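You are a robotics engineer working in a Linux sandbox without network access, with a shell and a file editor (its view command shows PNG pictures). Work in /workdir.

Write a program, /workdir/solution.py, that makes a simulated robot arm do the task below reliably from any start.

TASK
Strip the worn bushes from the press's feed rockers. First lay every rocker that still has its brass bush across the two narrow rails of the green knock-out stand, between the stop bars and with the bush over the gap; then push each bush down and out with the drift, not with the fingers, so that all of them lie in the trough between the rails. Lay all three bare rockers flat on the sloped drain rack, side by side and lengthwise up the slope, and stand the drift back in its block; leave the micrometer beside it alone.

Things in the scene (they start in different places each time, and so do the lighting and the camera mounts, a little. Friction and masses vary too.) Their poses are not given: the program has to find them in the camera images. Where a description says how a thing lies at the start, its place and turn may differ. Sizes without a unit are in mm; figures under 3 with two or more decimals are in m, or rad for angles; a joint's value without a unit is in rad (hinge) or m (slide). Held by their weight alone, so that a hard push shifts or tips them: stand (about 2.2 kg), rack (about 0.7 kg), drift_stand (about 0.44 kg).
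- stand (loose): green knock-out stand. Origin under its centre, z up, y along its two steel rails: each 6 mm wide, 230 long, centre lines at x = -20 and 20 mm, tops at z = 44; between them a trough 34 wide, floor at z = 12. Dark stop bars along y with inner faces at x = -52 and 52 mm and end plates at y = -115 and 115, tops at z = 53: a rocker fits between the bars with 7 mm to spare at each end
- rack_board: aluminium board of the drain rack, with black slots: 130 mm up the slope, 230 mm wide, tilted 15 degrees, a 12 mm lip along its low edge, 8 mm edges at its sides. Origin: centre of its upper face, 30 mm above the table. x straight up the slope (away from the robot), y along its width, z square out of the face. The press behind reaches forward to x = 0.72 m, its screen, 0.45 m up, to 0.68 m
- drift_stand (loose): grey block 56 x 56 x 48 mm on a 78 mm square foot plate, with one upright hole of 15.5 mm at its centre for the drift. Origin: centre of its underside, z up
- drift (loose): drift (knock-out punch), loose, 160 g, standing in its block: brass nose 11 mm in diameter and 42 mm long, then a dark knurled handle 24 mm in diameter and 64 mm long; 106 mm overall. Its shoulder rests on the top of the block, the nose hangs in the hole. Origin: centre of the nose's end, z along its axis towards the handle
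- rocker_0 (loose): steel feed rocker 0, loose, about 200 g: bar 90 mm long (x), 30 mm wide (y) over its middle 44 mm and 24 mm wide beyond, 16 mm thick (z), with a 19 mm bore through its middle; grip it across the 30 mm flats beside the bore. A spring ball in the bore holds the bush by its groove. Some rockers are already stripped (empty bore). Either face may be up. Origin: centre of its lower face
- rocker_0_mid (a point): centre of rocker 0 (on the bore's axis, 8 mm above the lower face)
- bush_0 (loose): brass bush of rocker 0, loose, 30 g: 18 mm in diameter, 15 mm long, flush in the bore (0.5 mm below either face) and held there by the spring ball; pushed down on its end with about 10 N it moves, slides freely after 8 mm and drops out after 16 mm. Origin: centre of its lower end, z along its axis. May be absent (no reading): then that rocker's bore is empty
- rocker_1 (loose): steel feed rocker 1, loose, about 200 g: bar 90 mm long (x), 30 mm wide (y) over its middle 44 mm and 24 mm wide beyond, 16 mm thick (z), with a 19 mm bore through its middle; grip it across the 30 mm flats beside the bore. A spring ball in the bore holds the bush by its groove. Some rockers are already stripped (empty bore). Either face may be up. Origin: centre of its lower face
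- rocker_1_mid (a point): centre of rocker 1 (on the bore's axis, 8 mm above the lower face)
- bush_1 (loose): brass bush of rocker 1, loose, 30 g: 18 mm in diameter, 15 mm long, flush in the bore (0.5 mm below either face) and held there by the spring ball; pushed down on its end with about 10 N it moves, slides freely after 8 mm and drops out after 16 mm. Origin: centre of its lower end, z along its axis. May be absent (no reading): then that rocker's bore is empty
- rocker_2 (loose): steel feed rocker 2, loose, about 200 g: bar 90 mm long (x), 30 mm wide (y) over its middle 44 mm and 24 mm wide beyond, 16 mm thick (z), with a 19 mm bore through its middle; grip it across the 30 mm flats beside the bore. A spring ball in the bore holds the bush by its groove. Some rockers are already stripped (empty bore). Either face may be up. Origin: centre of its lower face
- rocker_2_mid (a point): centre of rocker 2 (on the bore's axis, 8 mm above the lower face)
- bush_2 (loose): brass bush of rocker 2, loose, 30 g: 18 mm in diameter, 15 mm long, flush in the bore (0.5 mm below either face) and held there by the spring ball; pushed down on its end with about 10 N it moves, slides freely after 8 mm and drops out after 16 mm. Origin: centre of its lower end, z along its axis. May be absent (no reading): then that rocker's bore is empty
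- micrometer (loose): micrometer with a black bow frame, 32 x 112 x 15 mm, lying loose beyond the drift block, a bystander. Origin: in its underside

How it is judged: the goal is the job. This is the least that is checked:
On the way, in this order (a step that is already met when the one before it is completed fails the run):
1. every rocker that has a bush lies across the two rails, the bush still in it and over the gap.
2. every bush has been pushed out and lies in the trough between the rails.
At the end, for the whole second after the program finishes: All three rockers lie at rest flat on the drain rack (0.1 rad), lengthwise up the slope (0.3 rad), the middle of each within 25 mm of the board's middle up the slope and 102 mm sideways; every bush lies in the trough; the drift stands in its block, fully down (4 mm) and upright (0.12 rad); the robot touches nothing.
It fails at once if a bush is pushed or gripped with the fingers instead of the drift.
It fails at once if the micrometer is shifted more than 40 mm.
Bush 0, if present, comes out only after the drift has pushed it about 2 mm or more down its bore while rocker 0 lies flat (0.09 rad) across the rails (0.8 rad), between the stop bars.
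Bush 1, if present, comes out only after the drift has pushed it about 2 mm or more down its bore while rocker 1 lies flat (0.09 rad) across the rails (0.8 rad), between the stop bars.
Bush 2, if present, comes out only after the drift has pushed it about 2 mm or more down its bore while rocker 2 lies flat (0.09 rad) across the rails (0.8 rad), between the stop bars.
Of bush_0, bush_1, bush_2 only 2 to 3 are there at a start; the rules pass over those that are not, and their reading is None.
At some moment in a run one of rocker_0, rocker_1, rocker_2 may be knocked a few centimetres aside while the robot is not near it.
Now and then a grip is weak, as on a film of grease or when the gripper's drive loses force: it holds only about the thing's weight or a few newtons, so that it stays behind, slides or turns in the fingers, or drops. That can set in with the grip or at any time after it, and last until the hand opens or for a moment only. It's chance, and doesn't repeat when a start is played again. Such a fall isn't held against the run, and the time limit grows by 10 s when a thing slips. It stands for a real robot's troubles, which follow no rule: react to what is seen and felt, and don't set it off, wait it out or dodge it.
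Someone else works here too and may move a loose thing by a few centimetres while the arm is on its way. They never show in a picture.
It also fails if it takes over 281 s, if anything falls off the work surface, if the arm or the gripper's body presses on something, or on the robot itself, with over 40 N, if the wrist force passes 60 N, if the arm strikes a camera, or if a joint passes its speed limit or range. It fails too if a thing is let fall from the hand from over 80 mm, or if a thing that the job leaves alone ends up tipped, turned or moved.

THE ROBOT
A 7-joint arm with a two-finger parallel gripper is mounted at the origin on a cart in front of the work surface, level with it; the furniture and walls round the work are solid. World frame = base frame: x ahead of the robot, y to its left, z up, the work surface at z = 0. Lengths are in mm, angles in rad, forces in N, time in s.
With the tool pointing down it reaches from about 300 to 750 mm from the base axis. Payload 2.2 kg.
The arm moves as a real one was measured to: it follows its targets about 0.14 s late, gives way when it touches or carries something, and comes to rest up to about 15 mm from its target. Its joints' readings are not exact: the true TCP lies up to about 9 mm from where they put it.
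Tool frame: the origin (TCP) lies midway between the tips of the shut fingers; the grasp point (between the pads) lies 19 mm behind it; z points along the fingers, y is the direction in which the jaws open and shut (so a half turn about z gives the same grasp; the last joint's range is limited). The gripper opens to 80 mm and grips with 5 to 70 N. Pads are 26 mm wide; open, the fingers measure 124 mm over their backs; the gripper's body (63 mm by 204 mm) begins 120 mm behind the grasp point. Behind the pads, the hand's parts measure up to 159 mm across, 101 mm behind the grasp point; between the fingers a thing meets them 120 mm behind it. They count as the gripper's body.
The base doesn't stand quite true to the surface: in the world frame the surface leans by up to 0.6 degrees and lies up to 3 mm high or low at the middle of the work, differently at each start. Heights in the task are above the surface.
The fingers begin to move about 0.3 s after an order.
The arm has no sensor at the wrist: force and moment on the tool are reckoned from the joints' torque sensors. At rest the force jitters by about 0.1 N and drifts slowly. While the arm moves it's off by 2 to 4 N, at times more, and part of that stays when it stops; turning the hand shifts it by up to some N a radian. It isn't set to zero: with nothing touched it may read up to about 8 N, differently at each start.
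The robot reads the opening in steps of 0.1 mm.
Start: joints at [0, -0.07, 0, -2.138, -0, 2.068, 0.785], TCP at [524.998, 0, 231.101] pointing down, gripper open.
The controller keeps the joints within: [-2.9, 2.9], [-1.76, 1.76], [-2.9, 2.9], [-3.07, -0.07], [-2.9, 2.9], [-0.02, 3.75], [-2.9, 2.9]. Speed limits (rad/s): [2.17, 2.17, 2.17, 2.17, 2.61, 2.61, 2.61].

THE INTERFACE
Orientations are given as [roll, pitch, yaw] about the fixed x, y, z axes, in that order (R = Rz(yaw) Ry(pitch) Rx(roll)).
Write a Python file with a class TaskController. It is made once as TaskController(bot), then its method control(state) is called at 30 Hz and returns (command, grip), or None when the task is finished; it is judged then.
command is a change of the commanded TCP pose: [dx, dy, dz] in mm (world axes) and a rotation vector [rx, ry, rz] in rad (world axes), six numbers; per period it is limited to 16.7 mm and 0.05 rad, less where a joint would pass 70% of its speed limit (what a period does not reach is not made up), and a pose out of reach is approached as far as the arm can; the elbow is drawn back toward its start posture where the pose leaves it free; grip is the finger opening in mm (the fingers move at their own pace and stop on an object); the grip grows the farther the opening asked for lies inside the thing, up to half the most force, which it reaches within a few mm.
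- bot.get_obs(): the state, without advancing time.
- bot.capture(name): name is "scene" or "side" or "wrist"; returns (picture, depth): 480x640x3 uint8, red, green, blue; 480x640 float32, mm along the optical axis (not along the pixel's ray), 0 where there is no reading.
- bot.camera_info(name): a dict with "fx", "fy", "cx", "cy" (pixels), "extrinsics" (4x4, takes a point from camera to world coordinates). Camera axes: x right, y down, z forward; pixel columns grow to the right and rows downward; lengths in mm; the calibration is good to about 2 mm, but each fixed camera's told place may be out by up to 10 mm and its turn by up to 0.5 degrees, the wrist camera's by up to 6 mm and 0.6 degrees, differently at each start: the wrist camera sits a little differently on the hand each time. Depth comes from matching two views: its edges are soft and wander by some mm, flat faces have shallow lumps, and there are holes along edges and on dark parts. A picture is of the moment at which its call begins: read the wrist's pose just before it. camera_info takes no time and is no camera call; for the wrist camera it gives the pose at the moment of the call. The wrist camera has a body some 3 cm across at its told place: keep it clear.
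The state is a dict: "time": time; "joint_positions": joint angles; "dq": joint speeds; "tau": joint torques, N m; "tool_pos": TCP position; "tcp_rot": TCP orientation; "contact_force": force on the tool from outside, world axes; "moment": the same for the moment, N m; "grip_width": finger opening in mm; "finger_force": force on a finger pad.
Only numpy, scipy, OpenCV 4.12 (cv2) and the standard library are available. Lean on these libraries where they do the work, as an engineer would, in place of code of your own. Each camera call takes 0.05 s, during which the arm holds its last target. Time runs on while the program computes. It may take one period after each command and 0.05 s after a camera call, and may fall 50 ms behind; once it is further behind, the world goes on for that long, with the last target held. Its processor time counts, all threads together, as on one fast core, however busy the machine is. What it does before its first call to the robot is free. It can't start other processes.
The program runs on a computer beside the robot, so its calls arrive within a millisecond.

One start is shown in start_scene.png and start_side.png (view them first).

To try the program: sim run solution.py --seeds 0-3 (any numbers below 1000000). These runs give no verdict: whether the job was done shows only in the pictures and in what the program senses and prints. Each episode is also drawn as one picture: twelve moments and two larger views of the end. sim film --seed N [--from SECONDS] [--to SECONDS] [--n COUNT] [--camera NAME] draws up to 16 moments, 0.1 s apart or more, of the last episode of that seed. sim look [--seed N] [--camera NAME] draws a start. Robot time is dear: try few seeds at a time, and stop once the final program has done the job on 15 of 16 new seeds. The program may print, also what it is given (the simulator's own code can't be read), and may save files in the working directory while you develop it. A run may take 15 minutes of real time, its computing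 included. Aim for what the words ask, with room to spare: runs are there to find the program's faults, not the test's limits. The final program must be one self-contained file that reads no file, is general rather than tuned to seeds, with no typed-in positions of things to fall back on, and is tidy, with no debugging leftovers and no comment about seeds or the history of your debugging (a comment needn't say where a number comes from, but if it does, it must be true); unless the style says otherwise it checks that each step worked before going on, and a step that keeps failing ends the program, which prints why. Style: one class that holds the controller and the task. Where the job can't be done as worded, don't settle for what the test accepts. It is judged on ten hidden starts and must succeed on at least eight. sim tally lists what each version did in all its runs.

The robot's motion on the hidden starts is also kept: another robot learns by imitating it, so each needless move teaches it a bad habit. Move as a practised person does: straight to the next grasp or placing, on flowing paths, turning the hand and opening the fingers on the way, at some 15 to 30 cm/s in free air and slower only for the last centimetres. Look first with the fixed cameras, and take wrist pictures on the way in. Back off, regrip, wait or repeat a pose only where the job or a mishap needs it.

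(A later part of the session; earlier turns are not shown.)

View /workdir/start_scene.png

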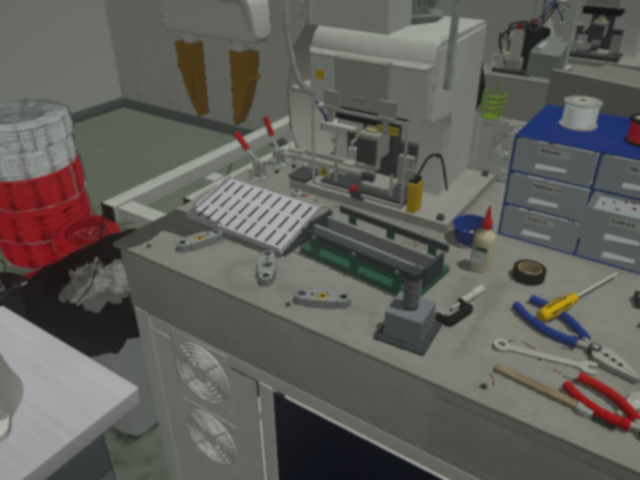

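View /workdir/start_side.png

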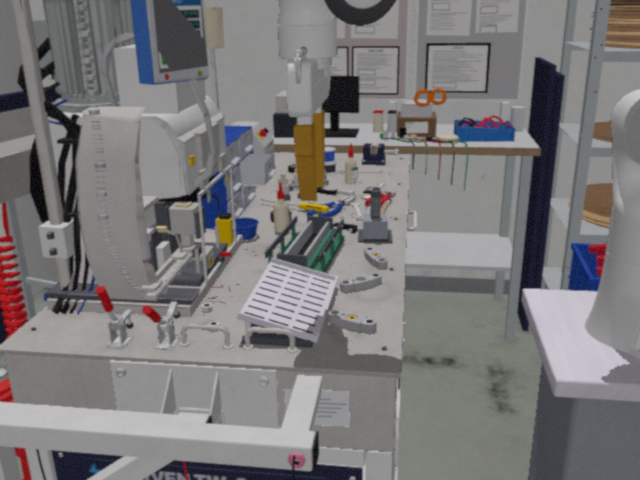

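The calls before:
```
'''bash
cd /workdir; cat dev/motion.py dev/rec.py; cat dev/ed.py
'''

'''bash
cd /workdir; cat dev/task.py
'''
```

```text
    # ------------------------------------------------------------------ motion

    def reference(self):
        """Where the hand is wanted now: the goal, less what is left of the strokes under way."""
        pose = self.goal.copy()
        for start, duration, change in self.strokes:
            pose -= change * (1 + np.cos(np.pi * np.clip((self.now - start) / duration, 0, 1))) / 2
        return pose

    def stroke(self, change, speed=230.0):
        """Add a smooth move to those under way; returns the time at which it ends."""
        duration = 0.35 + max(np.linalg.norm(change[:3]) / speed, np.linalg.norm(change[3:] * [1.9, 1.9, 1.05]))
        self.strokes.append((self.now, duration, change))
        self.goal = self.goal + change
        return self.now + duration

    def stroke_to_height(self, z, speed=230.0):
        return self.stroke(np.array([0, 0, z - self.goal[2], 0, 0, 0]), speed)

    def halt(self):
        self.goal, self.strokes = self.reference(), []

    def servo(self):
        """The next command: the reference, plus feedback against the joints' friction and the load."""
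        self.strokes = [s for s in self.strokes if s[0] + s[1] > self.now]
        wanted = self.reference()
        elapsed = self.now - self.trail[-1][0] if self.trail else PERIOD
        self.trail.append(np.r_[self.now, wanted])
        times, *poses = np.transpose(self.trail)
        due, before, earlier = np.transpose([np.interp(self.now - np.array([LAG, 0.1, 0.2]), times, p) for p in poses])
        velocity, acceleration = (wanted - before)[:3] / 0.1, (wanted - 2 * before + earlier)[:3] / 0.01
        last_error, self.error = self.error, self.difference(self.frame(*due), self.hand)
        pace = np.linalg.norm(velocity) / 75
        self.bias = np.clip(self.bias + GAIN_I * PERIOD * self.error / (1 + pace ** 2), -BIAS_LIMIT, BIAS_LIMIT)
        offset = self.bias + GAIN_P * self.error + GAIN_D * (self.error - last_error) / max(elapsed, PERIOD)
        offset[:3] += INERTIA * acceleration
        offset[:3] += np.where(velocity > 0, FRICTION_FORTH, FRICTION_BACK) * np.tanh(velocity / 15)
        step = self.difference(self.displaced(self.frame(*wanted), offset), self.command)
        x, y = self.command[:2, 3]
        wrist_turn = step[5] - (x * step[1] - y * step[0]) / (x * x + y * y)
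        step /= max(1.0, np.linalg.norm(step[:3]) / 16, np.linalg.norm(step[3:]) / 0.048, abs(wrist_turn) / 0.055)
        self.command = self.displaced(self.command, step)
        return step

    @staticmethod
    def difference(frame, other):
        turn = Rotation.from_matrix(frame[:3, :3] @ other[:3, :3].T).as_rotvec()
        return np.r_[frame[:3, 3] - other[:3, 3], turn]

    @staticmethod
    def displaced(frame, step):
        moved = frame.copy()
        moved[:3, :3] = Rotation.from_rotvec(step[3:]).as_matrix() @ frame[:3, :3]
        moved[:3, 3] += step[:3]
        return moved

    def tick(self):
        """Let one period pass, watching the grip and the force on the hand."""
        yield
        thing, width = self.held, self.state["grip_width"]
        weak = thing is not None and self.state["finger_force"] < FIRM_FORCE
        self.weak_periods = self.weak_periods + 1 if weak else 0
        if thing is not None and width < thing.width - 7:
            self.held, self.looking = None, None
            thing.pose, thing.lost = self.hand @ thing.in_hand, True
            raise self.Mishap(f"{thing.name} slipped out of the fingers")
        if thing is not None and abs(width - thing.gripped_at) > 0.7:
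            thing.gripped_at, thing.stirred_at = width, self.now
        push = self.state["contact_force"] - self.resting_force
        self.resting_force += push * PERIOD / 2
        if np.linalg.norm(push) > BUMP_FORCE:
            self.goal, self.strokes, self.bias = self.coords(self.hand), [], np.zeros(6)
            self.trail.clear()
            clear = self.stroke(np.r_[12 * push / np.linalg.norm(push), 0, 0, 0])
            while self.now < clear:
                yield
            raise self.Mishap("the hand bumped into something")

    def wait(self, done, timeout):
        deadline = self.now + timeout
        while not done() and self.now < deadline:
            yield from self.tick()
        return done()

    def level(self, point, height):
        """World z of a height over the table at a point."""
        return point[2] - self.local(self.table, point[:3])[2] + height

    def obstacle_height(self, points, things, margin=0.0):
        """How high the given things reach over the table at the points."""
        top = np.zeros(points.shape[:-1])
        for thing in things:
            if not thing.lost and thing is not self.held:
                x, y, _ = np.moveaxis(self.local(self.onto(self.table, thing.pose), points), -1, 0)
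                base = self.local(self.table, thing.pose[:3, 3])[2] + x * thing.pose[2, 0] + y * thing.pose[2, 1]
                for x_from, x_to, y_from, y_to, height in SOLIDS[thing.kind]:
                    inside = ((x > x_from - margin) & (x < x_to + margin)
                              & (abs(y) >= y_from - margin) & (abs(y) < y_to + margin))
                    top = np.maximum(top, inside * (base + height))
        return top

    def cruise_height(self, target):
        """World z at which the hand and its load clear everything on the way to a target."""
        hanging = 0.0
        if self.held is self.drift:
            hanging = np.linalg.norm(self.drift.in_hand[:3, 3])
        elif self.held is not None:
            hanging = 45 * abs(self.held.in_hand[2, 0])
        clear = CRUISE
        if self.held is not self.drift:
            end = (self.drift.pose @ self.frame(z=DRIFT_LENGTH))[:3, 3]
            gaps = np.linalg.norm(np.linspace(self.goal[:2], target[:2], 30) - end[:2], axis=1)
            if gaps.min() < min(75.0, max(gaps[0], 50) - 5, max(gaps[-1], 50) - 5):
                clear = max(clear, self.local(self.table, end)[2] + 26)
        return self.level(target, clear + hanging)

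    @staticmethod
    def press_spared(hand):
        return (HULL @ hand[0, :3] + hand[0, 3] < HULL_LIMIT).all()

    def clear_of_press(self, hand):
        """Coordinates of a hand pose, tipped back about the fingertips as far as the press requires."""
        for tip in np.arange(0.0, 0.9, 0.02):
            pose = self.displaced(hand, np.array([0, 0, 0, 0, -tip, 0]))
            if self.press_spared(pose) and pose[2, 2] > np.cos(0.7):
                return self.coords(pose)
        raise self.Mishap("the hand cannot get there")

    def set_off(self, target, cruise, slack=26.0):
        """Rise to the cruise height and, once nearly there, start across; returns the time of arrival."""
        if cruise > self.goal[2] + 2:
            self.stroke_to_height(cruise)
        yield from self.wait(lambda: self.reference()[2] > cruise - slack, 3)
        return self.stroke(np.r_[target[:2], cruise, target[3:]] - self.goal)

    def approach(self, thing, aim, hover, tolerance, near, wanted=lambda: True):
        """Rise, cross and sink to `hover` over the hand pose that aim() gives, in one flowing move.
        The wrist camera follows `thing` on the way in, until it has seen it from within `near`.
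        Returns True with the hand lined up to within `tolerance` and still sinking, or False as
        soon as what was seen makes the move no longer `wanted`."""
        began, target = self.now, aim()
        cruise = max(self.cruise_height(target), target[2] + hover)
        deadline = 2.0 + (yield from self.set_off(target, cruise, 16.0 if self.held is self.drift else 26.0))
        looked_at, looked_near, dipping, sinking = -np.inf, False, False, False
        while wanted():
            target = aim()
            change = (target - self.goal) * ACROSS
            if np.linalg.norm(change[:2]) > 0.2 or abs(change[3:]).max() > 0.006:
                self.stroke(change)
            left = abs(self.goal - self.reference())
            confirmed = thing.seen_at > began and np.linalg.norm(thing.seen_from[:2] - target[:2]) < near
            stirred = self.held is not None and self.held.stirred_at > self.held.checked_at
            if not sinking and np.linalg.norm(left[:2]) < 16 and left[3:].max() < 0.12:
                if confirmed:
                    sinking, deadline = True, self.stroke_to_height(target[2] + hover, 180.0) + 3.0
                elif not dipping:
                    dipping = True
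                    self.stroke_to_height(max(target[2] + hover, cruise - 16), 180.0)
            elif sinking and left[2] < 12 and not stirred and self.off_target(target) < tolerance:
                return True
            if self.now > deadline or thing.lost:
                thing.lost = not sinking
                raise self.Mishap(f"could not line up with {thing.name}" if sinking else f"{thing.name} is not where it was")
            away = np.linalg.norm(target[:2] - self.hand[:2, 3])
            close = away < near - 3
            due = self.now > looked_at + LOOK_INTERVAL and (close or 2 * near < away < LOOK_RANGE)
            if self.looking is None:
                if stirred or not confirmed and (due or close and not looked_near):
                    self.looking, looked_at, looked_near = self.look(thing), self.now, close
                elif self.pushed is not None and np.linalg.norm(self.pushed.pose[:2, 3] - self.hand[:2, 3]) > 32:
                    self.looking = self.look(self.pushed)
            yield from self.tick()
        return False

    def off_target(self, target):
        """How far sideways the fingertips, or what they hold, are from where the target pose puts them."""
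        offset = np.eye(4) if self.held is None else self.held.in_hand
        miss = self.difference(self.frame(*target) @ offset, self.hand @ offset)
        return max(np.linalg.norm(miss[:2]), 30 * np.linalg.norm(miss[3:]))

    def lower(self, z, speed, give, early=0.0):
        """The last, slow part of a descent; returns `early` seconds before its end.
        Stops and returns False if the hand stays more than `give` above its path."""
        end = self.stroke_to_height(z, speed)
        while self.now < end + LAG - early:
            if -self.error[2] > give:
                self.goal, self.strokes = self.coords(self.hand) * (1 - ACROSS) + self.goal * ACROSS, []
                return False
            yield from self.tick()
        return True

    def rise(self):
        self.bias[2] = max(self.bias[2], 0.0)
        return self.stroke_to_height(max(self.cruise_height(self.goal), self.goal[2] + 20))

    def grip(self, thing):
        """Close the fingers; whether they hold the thing firmly."""
        self.opening = thing.width - SQUEEZE
        firm = yield from self.wait(lambda: self.state["finger_force"] > 1.5 * FIRM_FORCE, 1.0)
        yield
        width = self.state["grip_width"]
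        if not -5.5 < width - thing.width < 2:
            yield from self.release(width + 14)
            raise self.Mishap(f"the fingers did not close on {thing.name}")
        held = np.linalg.inv(self.hand) @ thing.pose
        thing.in_hand = thing.as_gripped = self.frame(held[0, 3], 0.0, held[2, 3], pitch=self.slant(held))
        self.held, thing.gripped_at = thing, width
        return firm

    def take(self, thing):
        """Grip a thing and lift it. If the grip weakens on the way up, set it back and grip again."""
        start, pose = self.goal[2], thing.pose
        for _ in range(3):
            if (yield from self.grip(thing)):
                self.rise()
                yield from self.wait(lambda: self.weak_periods > 1 or self.goal[2] - self.reference()[2] < 26, 3)
                if self.weak_periods <= 1:
                    return
                self.halt()
                yield from self.lower(start, 200.0, give=12.0, early=0.3)
            self.say(f"weak grip on {thing.name}")
            yield from self.release(thing.width + 8)
            thing.pose, thing.stirred_at = pose, self.now
            self.stroke_to_height(start)
        raise self.Mishap(f"no firm grip on {thing.name}")

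    def release(self, opening):
        thing, self.held, self.opening = self.held, None, opening
        if thing is not None:
            thing.pose = self.hand @ thing.in_hand
        clear = min(self.state["grip_width"] + 5, opening - 1)
        yield from self.wait(lambda: self.state["grip_width"] > clear, 1.5)



_Base = TaskController
import pickle, os, time as _t, traceback
class TaskController(_Base):
    def __init__(s, bot):
        s.L=[];s.nv=0;s.N=[];s.msgs=[];s.k=0
        while True:
            try: os.mkdir(f'data/run{s.k}');break
            except FileExistsError: s.k+=1
        print('log',s.k)
        super().__init__(bot)
    def capture(s,name,stride):
        v=super().capture(name,stride)
        pickle.dump(dict(name=name,rgb=v.rgb,depth=v.depth,lens=v.lens,camera=v.camera,hand=v.hand,time=v.time,table=v.table,width=s.state['grip_width'],
            held=None if s.held is None else (s.held.name,s.held.in_hand.copy()),
            things={t.name:t.pose.copy() for t in [s.stand,s.rack,s.block,s.drift]+s.rockers if t is not None}),open(f'data/run{s.k}/v{s.nv:03d}.pkl','wb'));s.nv+=1
        return v
    def note(s,thing,pose,view):
        s.N.append((view.time,thing.name,None if pose is None else s.coords(pose)));super().note(thing,pose,view)
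    def say(s,t):
        s.msgs.append((s.now,t));super().say(t)
    def inject(s,r): return r
    def control(s,st):
        t=_t.process_time()
        try: r=super().control(st)
        except Exception:
            print(traceback.format_exc());r=None
        if st['time']>140 or s.nv>150: r=None
        if r is not None:
            r=s.inject(r)
            s.L.append(dict(s.state,ref=s.reference(),goal=s.goal.copy(),err=s.error.copy(),bias=s.bias.copy(),open=r[1],cpu=_t.process_time()-t,held=s.held and s.held.name,pose=s.coords(s.hand),cmd=s.command.copy()))
        if r is None or len(s.L)>=10:
            with open(f'data/run{s.k}/log.pkl','ab') as f: pickle.dump((s.L,s.N,s.msgs),f)
            s.L,s.N,s.msgs=[],[],[]
        return r
def sub(s,a,b):
    assert s.count(a)>=1,a
    return s.replace(a,b)
def cut(s,a,b,new):
    i=s.index(a);j=s.index(b,i) if b else len(s);return s[:i]+new+s[j:]
```

```text
    # ------------------------------------------------------------------ keeping track

    @staticmethod
    def new_thing(kind, pose, name=None, **more):
        return SimpleNamespace(kind=kind, name=name or f"the {kind}", pose=pose, lost=False, seen_at=-1.0, seen_from=np.zeros(3),
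                               in_hand=np.eye(4), as_gripped=np.eye(4), gripped_at=0.0, stirred_at=-1.0,
                               checked_at=-1.0, **more)

    def note(self, thing, pose, view):
        if pose is not None:
            thing.pose, thing.lost = pose, False
            thing.seen_at, thing.seen_from = view.time, view.hand[:3, 3]

    def support(self, rocker):
        """The stand or the rack, if a rocker lies over it."""
        for fixture, half_x in ((self.stand, 57), (self.rack, 65)):
            x, y, _ = self.local(fixture.pose, rocker.pose[:3, 3])
            if abs(x) < half_x and abs(y) < 120 and rocker is not self.held:
                return fixture
        return None

    def seated(self, rocker):
        """Whether a rocker lies flat across the rails with its bore over the gap."""
        x, y, z, roll, pitch, yaw = self.relative(self.stand.pose, rocker.pose)
        return (not rocker.lost and abs(x) < 7.5 and abs(y) < 100 and abs(z - RAIL_TOP - ROCKER_THICK) < 3
                and np.hypot(roll, pitch) < 0.06 and abs(np.sin(yaw)) < 0.5)

    def racked(self, rocker):
        x, y, z, roll, pitch, yaw = self.relative(self.rack.pose, rocker.pose)
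        return (not rocker.lost and abs(x) < 23 and abs(y) < 96 and abs(z - ROCKER_THICK) < 3
                and np.hypot(roll, pitch) < 0.06 and abs(np.sin(yaw)) < 0.2)

    def stowed(self):
        offset = self.local(self.block.pose, self.drift.pose[:3, 3]) - [0, 0, BLOCK_TOP - NOSE_LENGTH]
        return not self.drift.lost and abs(offset).max() < 5 and self.drift.pose[2, 2] > np.cos(0.1)

    def fit_to_push(self):
        """Whether the drift is held firmly, along the fingers and as it was gripped."""
        drift = self.drift
        slid = np.linalg.norm(drift.in_hand[:3, 3] - drift.as_gripped[:3, 3])
        return slid < 6 and abs(self.slant(drift.in_hand)) < 0.1 and self.weak_periods < 3

    def look(self, thing):
        """Take a wrist picture and bring a thing, what it lies on and its neighbours up to date."""
        view = self.capture("wrist", 3 if thing is self.drift else 4)
        self.table = view.table
        if self.held is not None:
            self.check_load(view)
        yield
        if thing is self.drift or thing is self.block:
            self.track_block(view)
            return
        fixture = thing if thing is self.stand or thing is self.rack else self.support(thing)
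        if fixture is None:
            self.track_rocker(view, thing)
            return
        riders = [r for r in self.rockers if not r.lost and self.support(r) is fixture]
        pose = (self.find_stand if fixture is self.stand else self.find_rack)(view, fixture.pose)
        if pose is not None and np.linalg.norm(pose[:2, 3] - fixture.pose[:2, 3]) > 14:
            for rocker in riders:
                rocker.pose = pose @ np.linalg.inv(fixture.pose) @ rocker.pose
        self.note(fixture, pose, view)
        for rocker in sorted(riders, key=lambda r: r is not thing):
            yield
            self.track_rocker(view, rocker)
        if self.pushed is not None and np.linalg.norm(self.pushed.pose[:2, 3] - view.hand[:2, 3]) > 30:
            self.pushed = None

    def look_and_wait(self, thing):
        yield from self.wait(lambda: self.looking is None, 1.0)
        self.looking, began = self.look(thing), self.now
        yield from self.wait(lambda: self.looking is None, 2.0)
        return thing.seen_at >= began

    def vacant(self, rocker, points):
        """Where no other rocker is known to be."""
        free = np.ones(points.shape[:-1], bool)
        for other in self.rockers:
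            if other is not rocker and other is not self.held and not other.lost:
                free &= np.linalg.norm(points - other.pose[:3, 3], axis=-1) > 20
        return free

    def seek_rocker(self, view, rocker, start, reach):
        """The pose of a rocker whose upper face lies near a plane, within reach of that frame's origin."""
        pose = self.match(view, "rocker", start, reach, ANY_YAW, 2.0, lambda p: self.vacant(rocker, p))
        pose = self.fit_rocker(view, pose, least_seen=0.45)
        if pose is not None and self.vacant(rocker, pose[:3, 3]) and self.has_bush(view, pose) is not None:
            return pose
        return None

    def resting_plane(self, view, pose, fixture):
        """A rocker's pose if it lay flat on the stand, the rack or (None) the table."""
        plane = self.rack.pose if fixture is self.rack else view.table
        return self.onto(plane, pose, ROCKER_THICK + (RAIL_TOP if fixture is self.stand else 0.0))

    def track_rocker(self, view, rocker, reach=60):
        """Find a rocker at or near its last pose; it is lost if its place is seen to be empty."""
        seen, missing, _ = self.agreement(view, "rocker", rocker.pose)
        if seen < 0.25 and missing < 0.5 and rocker.seen_at >= 0:
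            return
        pose = self.fit_rocker(view, rocker.pose, least_seen=0.3 if rocker.seen_at >= 0 else 0.6)
        if pose is None or not self.vacant(rocker, pose[:3, 3]):
            pose = self.seek_rocker(view, rocker, self.resting_plane(view, rocker.pose, self.support(rocker)), reach)
        if pose is not None:
            self.note_rocker(view, rocker, pose)
        elif missing > 0.6 and self.support(rocker) is not None:
            height = self.section(view, rocker.pose, 40, 10, 2.0)
            rocker.lost = (height < -5).mean() > 0.3

    def note_rocker(self, view, rocker, pose):
        for plane in (view.table, self.rack.pose):
            if plane[:3, 2] @ pose[:3, 2] > np.cos(0.055):
                pose = self.onto(plane, pose, self.local(plane, pose[:3, 3])[2])
        self.note(rocker, pose, view)
        rocker.on_edge = False
        bush = self.has_bush(view, pose)
        if bush is not None:
            rocker.bush = bush

    def track_block(self, view):
        """Find the block and, unless it is in the hand, the drift: in the block or wherever it lies."""
        in_block = self.held is not self.drift and self.stowed()
        self.note(self.block, self.find_block(view, self.block.pose), view)
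        if self.held is self.drift:
            return
        pose = self.block.pose @ self.frame(z=BLOCK_TOP - NOSE_LENGTH)
        if in_block:
            self.drift.pose = pose
        pose = self.match(view, "drift", pose, 4, [0.0], 0.7)
        seen, missing, _ = self.agreement(view, "drift", pose)
        if seen > 0.4 and missing < 0.25:
            self.note(self.drift, pose, view)
        elif not in_block:
            self.note(self.drift, self.find_loose_drift(view, self.drift.pose[:3, 3], 300 if self.drift.lost else 140), view)

    def check_load(self, view):
        """Measure how the held thing sits in the fingers."""
        thing = self.held
        thing.checked_at = view.time
        if thing is self.drift:
            points = view.points[abs(self.local(view.hand, view.points)[:, 1]) < 4.5]
            below = self.obstacle_height(points, (self.stand, self.rack, self.block, *self.rockers))
            points = points[self.local(view.table, points)[:, 2] > below + 6]
            points = self.local(view.hand, points)
            for slide, pitch in ((0, 0), (20, 0), (-20, 0), (0, 0.4), (0, -0.4), (0, 0.9), (0, -0.9)):
                pose = self.frame(pitch=pitch) @ thing.in_hand @ self.frame(z=slide)
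                x, _, z = self.local(pose, points).T
                on_drift = (abs(x) < 35) & (z > 4) & (z < DRIFT_LENGTH + 30) & (abs(z - NOSE_LENGTH + 8) > 14)
                if on_drift.sum() > 30:
                    pose, distances = self.fit_drift(points[on_drift], pose, [0, 2, 4])
                    if (distances < 1.5).mean() > 0.75:
                        thing.in_hand = pose
                        break
        else:
            pose = view.hand @ thing.in_hand
            for pitch in (0.0, 0.3, -0.3, 0.6, -0.6):
                fitted = self.fit_rocker(view, pose @ self.frame(pitch=pitch), least_seen=0.4)
                if fitted is not None:
                    x, _, z, _, pitch, _ = self.relative(view.hand, fitted)
                    thing.in_hand = self.frame(x, 0, z, pitch=pitch if abs(pitch) > 0.03 else 0.0)
                    break

    # ------------------------------------------------------------------ rockers

    def facing_forward(self, pose):
        """Of a rocker's two equal frames, the one that needs the least turn of the hand."""
        keep = pose[:2, 0] @ (np.array([1.0, 0.0]) + 0.3 * self.frame(*self.goal)[:2, 0]) > 0
        return pose if keep else pose @ self.frame(yaw=np.pi)

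    def finger_room(self, rocker, hand):
        """The room to spare for the left and the right finger beside a rocker's flats.
        Other rockers count for less, because the tapered fingers part them."""
        x, y = self.grid(TIP_HALF_WIDTH, 60, 1.5)
        points = hand[:3, 3] + x[..., None] * hand[:3, 0] + y[..., None] * hand[:3, 1]
        tips = self.local(self.table, points)[..., 2]
        room = np.full(y.shape, np.inf)
        for things, share in (((self.stand, self.rack, self.block, self.drift), 1.0),
                              ([r for r in self.rockers if r is not rocker], 0.45)):
            above = self.obstacle_height(points, things) - tips
            thickness = np.minimum(2.5 + 0.45 * above, 12 + 0.22 * above) * share
            room = np.minimum(room, np.where((above > 1.5) & (abs(y) > 13), abs(y) - thickness, np.inf))
        return np.array([room[y > 0].min(), room[y < 0].min()]) - ROCKER_WIDTH / 2

    def grasp_frame(self, rocker):
        return self.facing_forward(rocker.pose) @ self.frame(z=-ROCKER_GRIP_DEPTH)

    def hemmed_in(self, rocker):
        return rocker.stuck or rocker.on_edge or self.finger_room(rocker, self.grasp_frame(rocker)).min() < -1.0

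    def pick_rocker(self, rocker):
        def aim():
            hand = self.grasp_frame(rocker)
            left, right = np.clip(0.6 * self.finger_room(rocker, hand), 1.2, (ROCKER_OPENING - ROCKER_WIDTH) / 2)
            self.opening = ROCKER_WIDTH + left + right
            return self.clear_of_press(hand @ self.frame(y=(left - right) / 2))

        def wanted():
            in_place = self.seated(rocker) if rocker.bush else rocker.bush is False and self.racked(rocker)
            return not in_place and (rocker.seen_at < 0 or not self.hemmed_in(rocker))

        hover = ROCKER_GRIP_DEPTH + 12 + 45 * abs(rocker.pose[2, 0])
        tolerance = np.clip(0.5 * self.finger_room(rocker, self.grasp_frame(rocker)).min(), 1.0, 3.5)
        if not (yield from self.approach(rocker, aim, hover, tolerance, near=22.0, wanted=wanted)):
            return
        if not (yield from self.lower(aim()[2], 90.0, give=8.0, early=0.3)):
            rocker.stuck = True
            raise self.Mishap(f"the fingers met something beside {rocker.name}")
        rocker.pose = self.facing_forward(rocker.pose)
        yield from self.take(rocker)

    def drag_rocker(self, rocker):
        """Draw a rocker away from what hems it in, or tip one that lies on edge, with the shut
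        fingertips pressed on its steel. They press beside the bore unless it is known to be empty."""
        pose = self.facing_forward(rocker.pose)
        left, right = self.finger_room(rocker, self.grasp_frame(rocker))
        side = 1.0 if left > right else -1.0
        in_middle = self.support(rocker) is self.stand and rocker.bush is False
        ends = [pose @ self.frame(x, side * 35) for x in (0.0,) * in_middle or (-31.0, 31.0)]
        things = (self.stand, self.rack, self.block, self.drift, *(r for r in self.rockers if r is not rocker))
        ahead = min(ends, key=lambda end: self.obstacle_height(end[None, :3, 3], things)[0] + 0.01 * end[0, 3])
        press = ahead @ self.frame(y=-side * 35)
        target = self.clear_of_press(press)
        self.opening = 0.0
        arrival = yield from self.set_off(target, self.cruise_height(target))
        yield from self.wait(lambda: self.now > arrival - 0.2, 5)
        clear = self.stroke_to_height(target[2] + 10, 180.0)
        yield from self.wait(lambda: self.now > clear - 0.2, 3)
        yield from self.lower(target[2] - 2.5, 50.0, give=5.0)
        done = self.stroke(np.r_[side * (22 if in_middle else 45) * pose[:3, 1], 0, 0, 0], 60.0)
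        yield from self.wait(lambda: self.now > done + LAG, 3)
        rocker.stuck, rocker.lost = False, True
        self.say(f"drew {rocker.name} clear")

    def free_slot(self, fixture, wish):
        """The place along a fixture nearest to `wish` that leaves room for the fingers."""
        ends = [self.local(fixture.pose, r.pose[:3, 3] + np.outer([-33, 33], r.pose[:3, 0]))[:, 1]
                for r in self.rockers if self.support(r) is fixture]

        def room(y):
            return min([max(e.min() - y, y - e.max()) for e in ends], default=np.inf)

        slots = [y for y in SLOTS if room(y) > 50]
        if not slots:
            places = np.arange(-80.0, 81.0, 4.0)
            return max(places, key=lambda y: min(room(y), 58) - 0.01 * abs(y - wish))
        return min(slots, key=lambda y: abs(y - wish))

    def lay_rocker(self, rocker):
        """Lay the held rocker on the rack if it is bare, or else on the stand."""
        on_stand = rocker.bush is not False
        fixture, x, z = (self.stand, 0.0, RAIL_TOP + ROCKER_THICK) if on_stand else (self.rack, -11.0, ROCKER_THICK)
        wish = self.local(fixture.pose, self.hand[:3, 3])[1]

        def aim():
            place = fixture.pose @ self.frame(x, self.free_slot(fixture, wish), z)
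            target = self.clear_of_press(place @ np.linalg.inv(rocker.in_hand))
            askew = self.relative(place, self.frame(*target) @ rocker.in_hand)
            target[:3] -= place[:3, :3] @ (askew[:3] - [0, 0, 25 * abs(np.sin(askew[4]))])
            return target

        def wanted():
            return self.next_step() == (self.lay_rocker, rocker)

        if not (yield from self.approach(fixture, aim, hover=18.0, tolerance=3.0, near=55.0, wanted=wanted)):
            return
        yield from self.lower(aim()[2] - 1.0, 70.0, give=6.0, early=0.2)
        yield from self.release(ROCKER_OPENING)
        self.rise()
        if not (yield from self.look_and_wait(rocker)):
            rocker.lost = True
        if not (self.seated if on_stand else self.racked)(rocker):
            raise self.Mishap(f"{rocker.name} does not lie well on {fixture.name}")
        self.say(f"{rocker.name} lies on {fixture.name}")

    # ------------------------------------------------------------------ the drift

    def nose_at(self, place):
        """The hand pose that stands the held drift on a place. If the drift lies slanted in the
< truncated 7 characters > fingers, the hand leans sideways, where the arm and the press leave room."""
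        slant, bearing = self.slant(self.drift.in_hand), np.arctan2(place[1, 3], place[0, 3])
        yaw = 0.0 if abs(slant) < 0.35 else bearing - np.sign(bearing) * (1.25 if slant > 0 else 2.3)
        nose = self.onto(place, self.frame(*place[:3, 3], yaw=yaw))
        return self.coords(nose @ np.linalg.inv(self.drift.in_hand))

    def drift_grasp(self):
        """The hand pose for the drift's handle: along it if it stands, or else leaning over its end
        so that it can be stood up, or, where there is no room for that, straight from above."""
        pose = self.drift.pose
        middle, axis = pose[:3, 3] + DRIFT_GRIP_HEIGHT * pose[:3, 2], pose[:3, 2]
        tilt, heading = np.arccos(axis[2]), np.arctan2(axis[1], axis[0])
        if tilt < 0.25:
            return self.clear_of_press(self.onto(pose, self.frame(*middle), DRIFT_GRIP_HEIGHT))
        tips = middle - [0, 0, 4]
        leaning = self.frame(*tips, pitch=np.clip(tilt - MOST_SLANT, 0, 0.55), yaw=heading)
        if abs(heading) < 2.0 and self.press_spared(leaning @ self.frame(z=15)):
            return self.coords(leaning)
        return self.clear_of_press(self.facing_forward(self.frame(*(middle - [0, 0, 8]), yaw=heading)))

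    def pick_drift(self, drift):
        top = max(drift.pose[2, 3], drift.pose[2, 3] + DRIFT_LENGTH * drift.pose[2, 2]) + 12 * (1 - drift.pose[2, 2])
        self.opening = DRIFT_OPENING
        yield from self.approach(drift, self.drift_grasp, top + 14 - self.drift_grasp()[2], tolerance=3.5, near=25.0)
        if not (yield from self.lower(self.drift_grasp()[2], 120.0, give=10.0, early=0.3)):
            raise self.Mishap("the fingers met something beside the drift")
        yield from self.take(drift)

    def relay_drift(self, drift):
        """Lay a drift that is held too much askew on a free part of the table, crosswise, to grip it anew."""
        things = (self.stand, self.rack, self.block, *self.rockers)
        around = np.moveaxis([*self.grid(30, 70, 10.0), np.zeros((7, 15))], 0, -1)
        place = min(self.first_places, key=lambda p: 10 * self.obstacle_height(p + around, things).mean()
                    + 0.01 * np.linalg.norm(p[:2] - self.goal[:2]) - 0.03 * p[0])
        middle = (drift.in_hand @ self.frame(z=DRIFT_GRIP_HEIGHT))[:3, 3]
        slant = self.slant(drift.in_hand)
        hand = self.frame(pitch=np.clip(np.sign(slant) * np.pi / 2 - slant, -0.6, 0.6), yaw=np.copysign(np.pi / 2, self.goal[5]))
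        hand[:3, 3] = [*place[:2], self.level(place, HANDLE_RADIUS)] - hand[:3, :3] @ middle
        target = self.coords(hand)
        arrival = yield from self.set_off(target, self.cruise_height(target))
        yield from self.wait(lambda: self.now > arrival - 0.2, 6)
        clear = self.stroke_to_height(target[2] + 20, 180.0)
        yield from self.wait(lambda: self.now > clear - 0.2, 3)
        yield from self.lower(target[2], 60.0, give=5.0)
        yield from self.release(DRIFT_OPENING)
        drift.lost = True

    def push_bush(self, rocker):
        def aim():
            return self.nose_at(rocker.pose)

        def wanted():
            return self.next_step() == (self.push_bush, rocker)

        if not (yield from self.approach(rocker, aim, hover=9.0, tolerance=1.8, near=22.0, wanted=wanted)):
            return
        bottom = aim()[2] - PUSH_DEPTH
        yield from self.lower(bottom, 45.0, give=12.0, early=0.25)
        through = yield from self.wait(lambda: self.hand[2, 3] < bottom + 2, 0.8)
        self.rise()
        if not through:
            raise self.Mishap(f"the bush of {rocker.name} does not give")
        rocker.bush, self.pushed = False, rocker
        self.drift.stirred_at = self.now
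        self.say(f"pushed the drift through {rocker.name}")

    def feel_for_hole(self):
        """Slide the nose in a widening spiral, pressing lightly, until it drops in."""
        self.say("feeling for the hole")
        centre, top = self.goal.copy(), self.hand[2, 3]
        self.bias[2] = max(self.bias[2], 0.0)
        for turn in np.arange(0.0, 4 * np.pi, 0.9):
            radius = 2.0 + 0.3 * turn
            offset = np.array([radius * np.cos(turn), radius * np.sin(turn), top - centre[2] - 3.0, 0, 0, 0])
            done = self.stroke(centre + offset - self.goal)
            self.bias[2] = max(self.bias[2], -2.0)
            if (yield from self.wait(lambda: self.hand[2, 3] < top - 2.2, done - self.now - 0.1)):
                self.halt()
                self.stroke(np.r_[self.hand[:2, 3] - self.goal[:2], 0, 0, 0, 0])
                return
        raise self.Mishap("the drift missed the hole")

    def stow_drift(self, drift):
        def aim():
            return self.nose_at(self.block.pose @ self.frame(z=BLOCK_TOP))

        def wanted():
            return self.next_step() == (self.stow_drift, drift)

        if not (yield from self.approach(self.block, aim, hover=8.0, tolerance=0.8, near=15.0, wanted=wanted)):
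            return
        mouth = aim()[2]
        lowest_corner = TIP_HALF_WIDTH * abs(np.sin(self.slant(drift.in_hand)))
        depth = min(NOSE_LENGTH + 0.5, np.linalg.norm(drift.in_hand[:3, 3]) - lowest_corner - 3)
        yield from self.lower(mouth - depth, 60.0, give=4.5, early=0.2)
        if self.hand[2, 3] > mouth - 12:
            yield from self.feel_for_hole()
            yield from self.lower(mouth - depth, 60.0, give=6.0, early=0.2)
            if self.hand[2, 3] > mouth - 20:
                raise self.Mishap("the drift sticks in the hole")
        yield from self.release(DRIFT_OPENING)
        self.rise()
        if not (yield from self.look_and_wait(drift)):
            drift.lost = True
            raise self.Mishap("the drift does not stand in its block")
        self.say("the drift stands in its block")

    # ------------------------------------------------------------------ searching

    def view_from_above(self, point):
        """Bring the wrist camera over a point, with the fingers out of its way."""
        target = np.array([np.clip(point[0] - (45 if self.held is None else 75), 350, 600), point[1], 0, 0, 0, 0])
        arrival = yield from self.set_off(target, self.level(target, 150.0 + (DRIFT_GRIP_HEIGHT if self.held is self.drift else 0)))
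        yield from self.wait(lambda: self.now > arrival, 5)

    def search(self, thing):
        """Look for a lost thing: from where the hand is, then from above where it was last,
        then wherever the fixed cameras suggest."""
        self.opening = max(self.opening, ROCKER_OPENING) if self.held is None else self.opening
        clear = self.rise()
        yield from self.wait(lambda: self.now > clear - 0.2 and self.state["grip_width"] > self.opening - 20, 2)
        if self.recognise(thing, thing.pose):
            return
        yield from self.view_from_above(thing.pose[:3, 3])
        if self.recognise(thing, thing.pose):
            return
        rack, stand, block, rockers = self.survey()
        lumps = [pose for pose, _ in rockers if self.vacant(thing, pose[:3, 3])][:2]
        places = {"rack": [rack], "stand": [stand], "block": [block], "drift": lumps + [block, stand, rack],
                  "rocker": lumps + [stand, rack]}
        for pose in places[thing.kind]:
            yield from self.view_from_above(pose[:3, 3])
            if self.recognise(thing, pose):
                return
        raise self.Mishap(f"cannot find {thing.name}")

    def recognise(self, thing, near):
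        """Take a wrist picture and search it widely for a thing."""
        view = self.capture("wrist", 3)
        self.table = view.table
        for fixture, find in ((self.stand, self.find_stand), (self.rack, self.find_rack), (self.block, self.find_block)):
            if fixture is thing or np.linalg.norm(fixture.pose[:2, 3] - view.hand[:2, 3]) < 200:
                self.note(fixture, find(view, near if fixture is thing else fixture.pose), view)
        for other in self.rockers:
            if other is not self.held and not other.lost:
                self.track_rocker(view, other)
        if thing is self.drift:
            thing.pose = self.displaced(thing.pose, np.r_[near[:2, 3] - thing.pose[:2, 3], 0, 0, 0, 0])
            self.track_block(view)
        elif thing.kind == "rocker":
            for start, reach in self.rocker_planes(view, near):
                pose = self.seek_rocker(view, thing, start, reach)
                if pose is not None:
                    self.note_rocker(view, thing, pose)
                    break
            else:
                self.seek_on_edge(view, thing, near)
        if not thing.lost:
            self.say(f"found {thing.name}")
        return not thing.lost

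    def seek_on_edge(self, view, rocker, near):
        for fixture in (None, self.stand, self.rack):
            start = self.resting_plane(view, near, fixture) @ self.frame(z=ROCKER_WIDTH - ROCKER_THICK - 1.5)
            pose = self.match(view, "rocker on edge", start, 120, ANY_YAW, 2.0, lambda p: self.vacant(rocker, p))
            pose = self.match(view, "rocker on edge", pose, 4, np.linspace(-0.15, 0.15, 7), 1.0)
            seen, missing, filled = self.agreement(view, "rocker on edge", pose)
            walls = self.section(view, pose, 36, 20, 2.0)
            if seen > 0.75 and missing < 0.15 and filled < 0.1 and not (walls > 4).any():
                self.note(rocker, pose, view)
                rocker.on_edge = True
                return

    def rocker_planes(self, view, near):
        """Planes in which a stray rocker's face may lie, and how far to search each: flat on a
        support, or propped up on something."""
        for fixture in (None, self.stand, self.rack):
            yield self.resting_plane(view, near, fixture), 150
        height = self.local(view.table, view.points)[:, 2]
        points = view.points[(height > 12) & (height < 100) & (self.local(view.hand, view.points)[:, 2] < -6)
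                             & (np.linalg.norm(view.points[:, :2] - near[:2, 3], axis=1) < 150)]
        tree, tried = cKDTree(points), []
        for seed in points[::25]:
            patch = points[tree.query_ball_point(seed, 8.0)]
            if len(patch) < 25 or any(np.linalg.norm(seed - p) < 15 for p in tried) or len(tried) > 25:
                continue
            _, spread, axes = np.linalg.svd(patch - patch.mean(axis=0), full_matrices=False)
            normal = axes[2] * np.sign(axes[2, 2])
            on_rack = abs(self.local(self.rack.pose, seed)[2]) < 3 and normal @ self.rack.pose[:3, 2] > 0.98
            if spread[2] / np.sqrt(len(patch)) < 0.7 and 0.6 < normal[2] < np.cos(0.05) and not on_rack:
                tried.append(seed)
                yield self.frame(*patch.mean(axis=0), -np.arcsin(normal[1]), np.arctan2(normal[0], normal[2])), 42

    # ------------------------------------------------------------------ the job

    def look_round(self):
        """Find everything with the fixed cameras, and measure what the wrist camera sees of it."""
        view = self.capture("wrist", 4)
        self.table = view.table
        rack, stand, block, places = self.survey()
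        self.rack, self.stand = self.new_thing("rack", rack), self.new_thing("stand", stand)
        self.block = self.new_thing("block", block)
        self.drift = self.new_thing("drift", block @ self.frame(z=BLOCK_TOP - NOSE_LENGTH), width=2 * HANDLE_RADIUS)
        self.note(self.rack, self.find_rack(view, rack), view)
        self.note(self.stand, self.find_stand(view, stand), view)
        places = sorted(places[:3], key=lambda p: (not p[1], -np.linalg.norm(p[0][:2, 3] - block[:2, 3])))
        self.rockers = [self.new_thing("rocker", pose, f"rocker {name}", width=ROCKER_WIDTH, bush=None,
                                       stuck=False, on_edge=False)
                        for name, (pose, _) in zip("ABC", places)]
        for rocker in self.rockers:
            self.track_rocker(view, rocker, 30)
        self.first_places = [rocker.pose[:3, 3] for rocker in self.rockers]

    def inspect(self, rack):
        """Draw back from the rack and see that all rockers still lie well on it."""
        began, self.inspected = self.now, False
        yield from self.view_from_above(rack.pose[:3, 3])
        yield from self.look_and_wait(rack)
        for rocker in self.rockers:
            rocker.lost = rocker.seen_at < began
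        self.inspected = all(self.racked(rocker) for rocker in self.rockers)

    def next_step(self):
        """What to do now, and to which thing, given how things stand; None when the job is done."""
        unseated = [r for r in self.rockers if r.bush is None or r.bush and not self.seated(r)]
        bushed = [r for r in reversed(self.rockers) if r.bush]
        unracked = [r for r in self.rockers if not self.racked(r)]
        lost = [t for t in (self.stand, self.rack, self.block) if t.lost]
        if self.held is None:
            lost += [t for t in (self.drift, *self.rockers) if t.lost]
        elif self.held is not self.drift:
            bound_for = self.rack if self.held.bush is False else self.stand
            lost += [r for r in self.rockers if r.lost and self.support(r) is bound_for]
        if lost:
            return self.search, lost[0]
        if self.held is self.drift:
            if bushed and not unseated and self.fit_to_push():
                return self.push_bush, bushed[0]
            can_stand = -0.7 < self.slant(self.drift.in_hand) < MOST_SLANT + 0.15
            return self.stow_drift if can_stand else self.relay_drift, self.drift
        if self.held is not None:
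            return self.lay_rocker, self.held
        if bushed and not unseated or not self.stowed():
            return self.pick_drift, self.drift
        if unseated or unracked:
            nearest = sorted(unracked, key=lambda r: np.linalg.norm(r.pose[:2, 3] - self.goal[:2]))
            rocker = (unseated or nearest)[0]
            return self.drag_rocker if rocker.seen_at >= 0 and self.hemmed_in(rocker) else self.pick_rocker, rocker
        return None if self.inspected else (self.inspect, self.rack)

    def run(self):
        self.look_round()
        yield
        tries = Counter()
        while (step := self.next_step()) is not None:
            action, thing = step
            tries[action.__name__, thing.name] += 1
            if tries[action.__name__, thing.name] > TRIES or self.now > TIME_LIMIT:
                reason = "out of time" if self.now > TIME_LIMIT else "it keeps failing"
                self.say(f"giving up at {action.__name__.replace('_', ' ')} ({thing.name}): {reason}")
                return
            try:
                yield from action(thing)
            except self.Mishap as mishap:
                self.say(str(mishap))
                self.halt()
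        self.say("done: all bushes are out, the rockers lie on the rack and the drift stands in its block")
```

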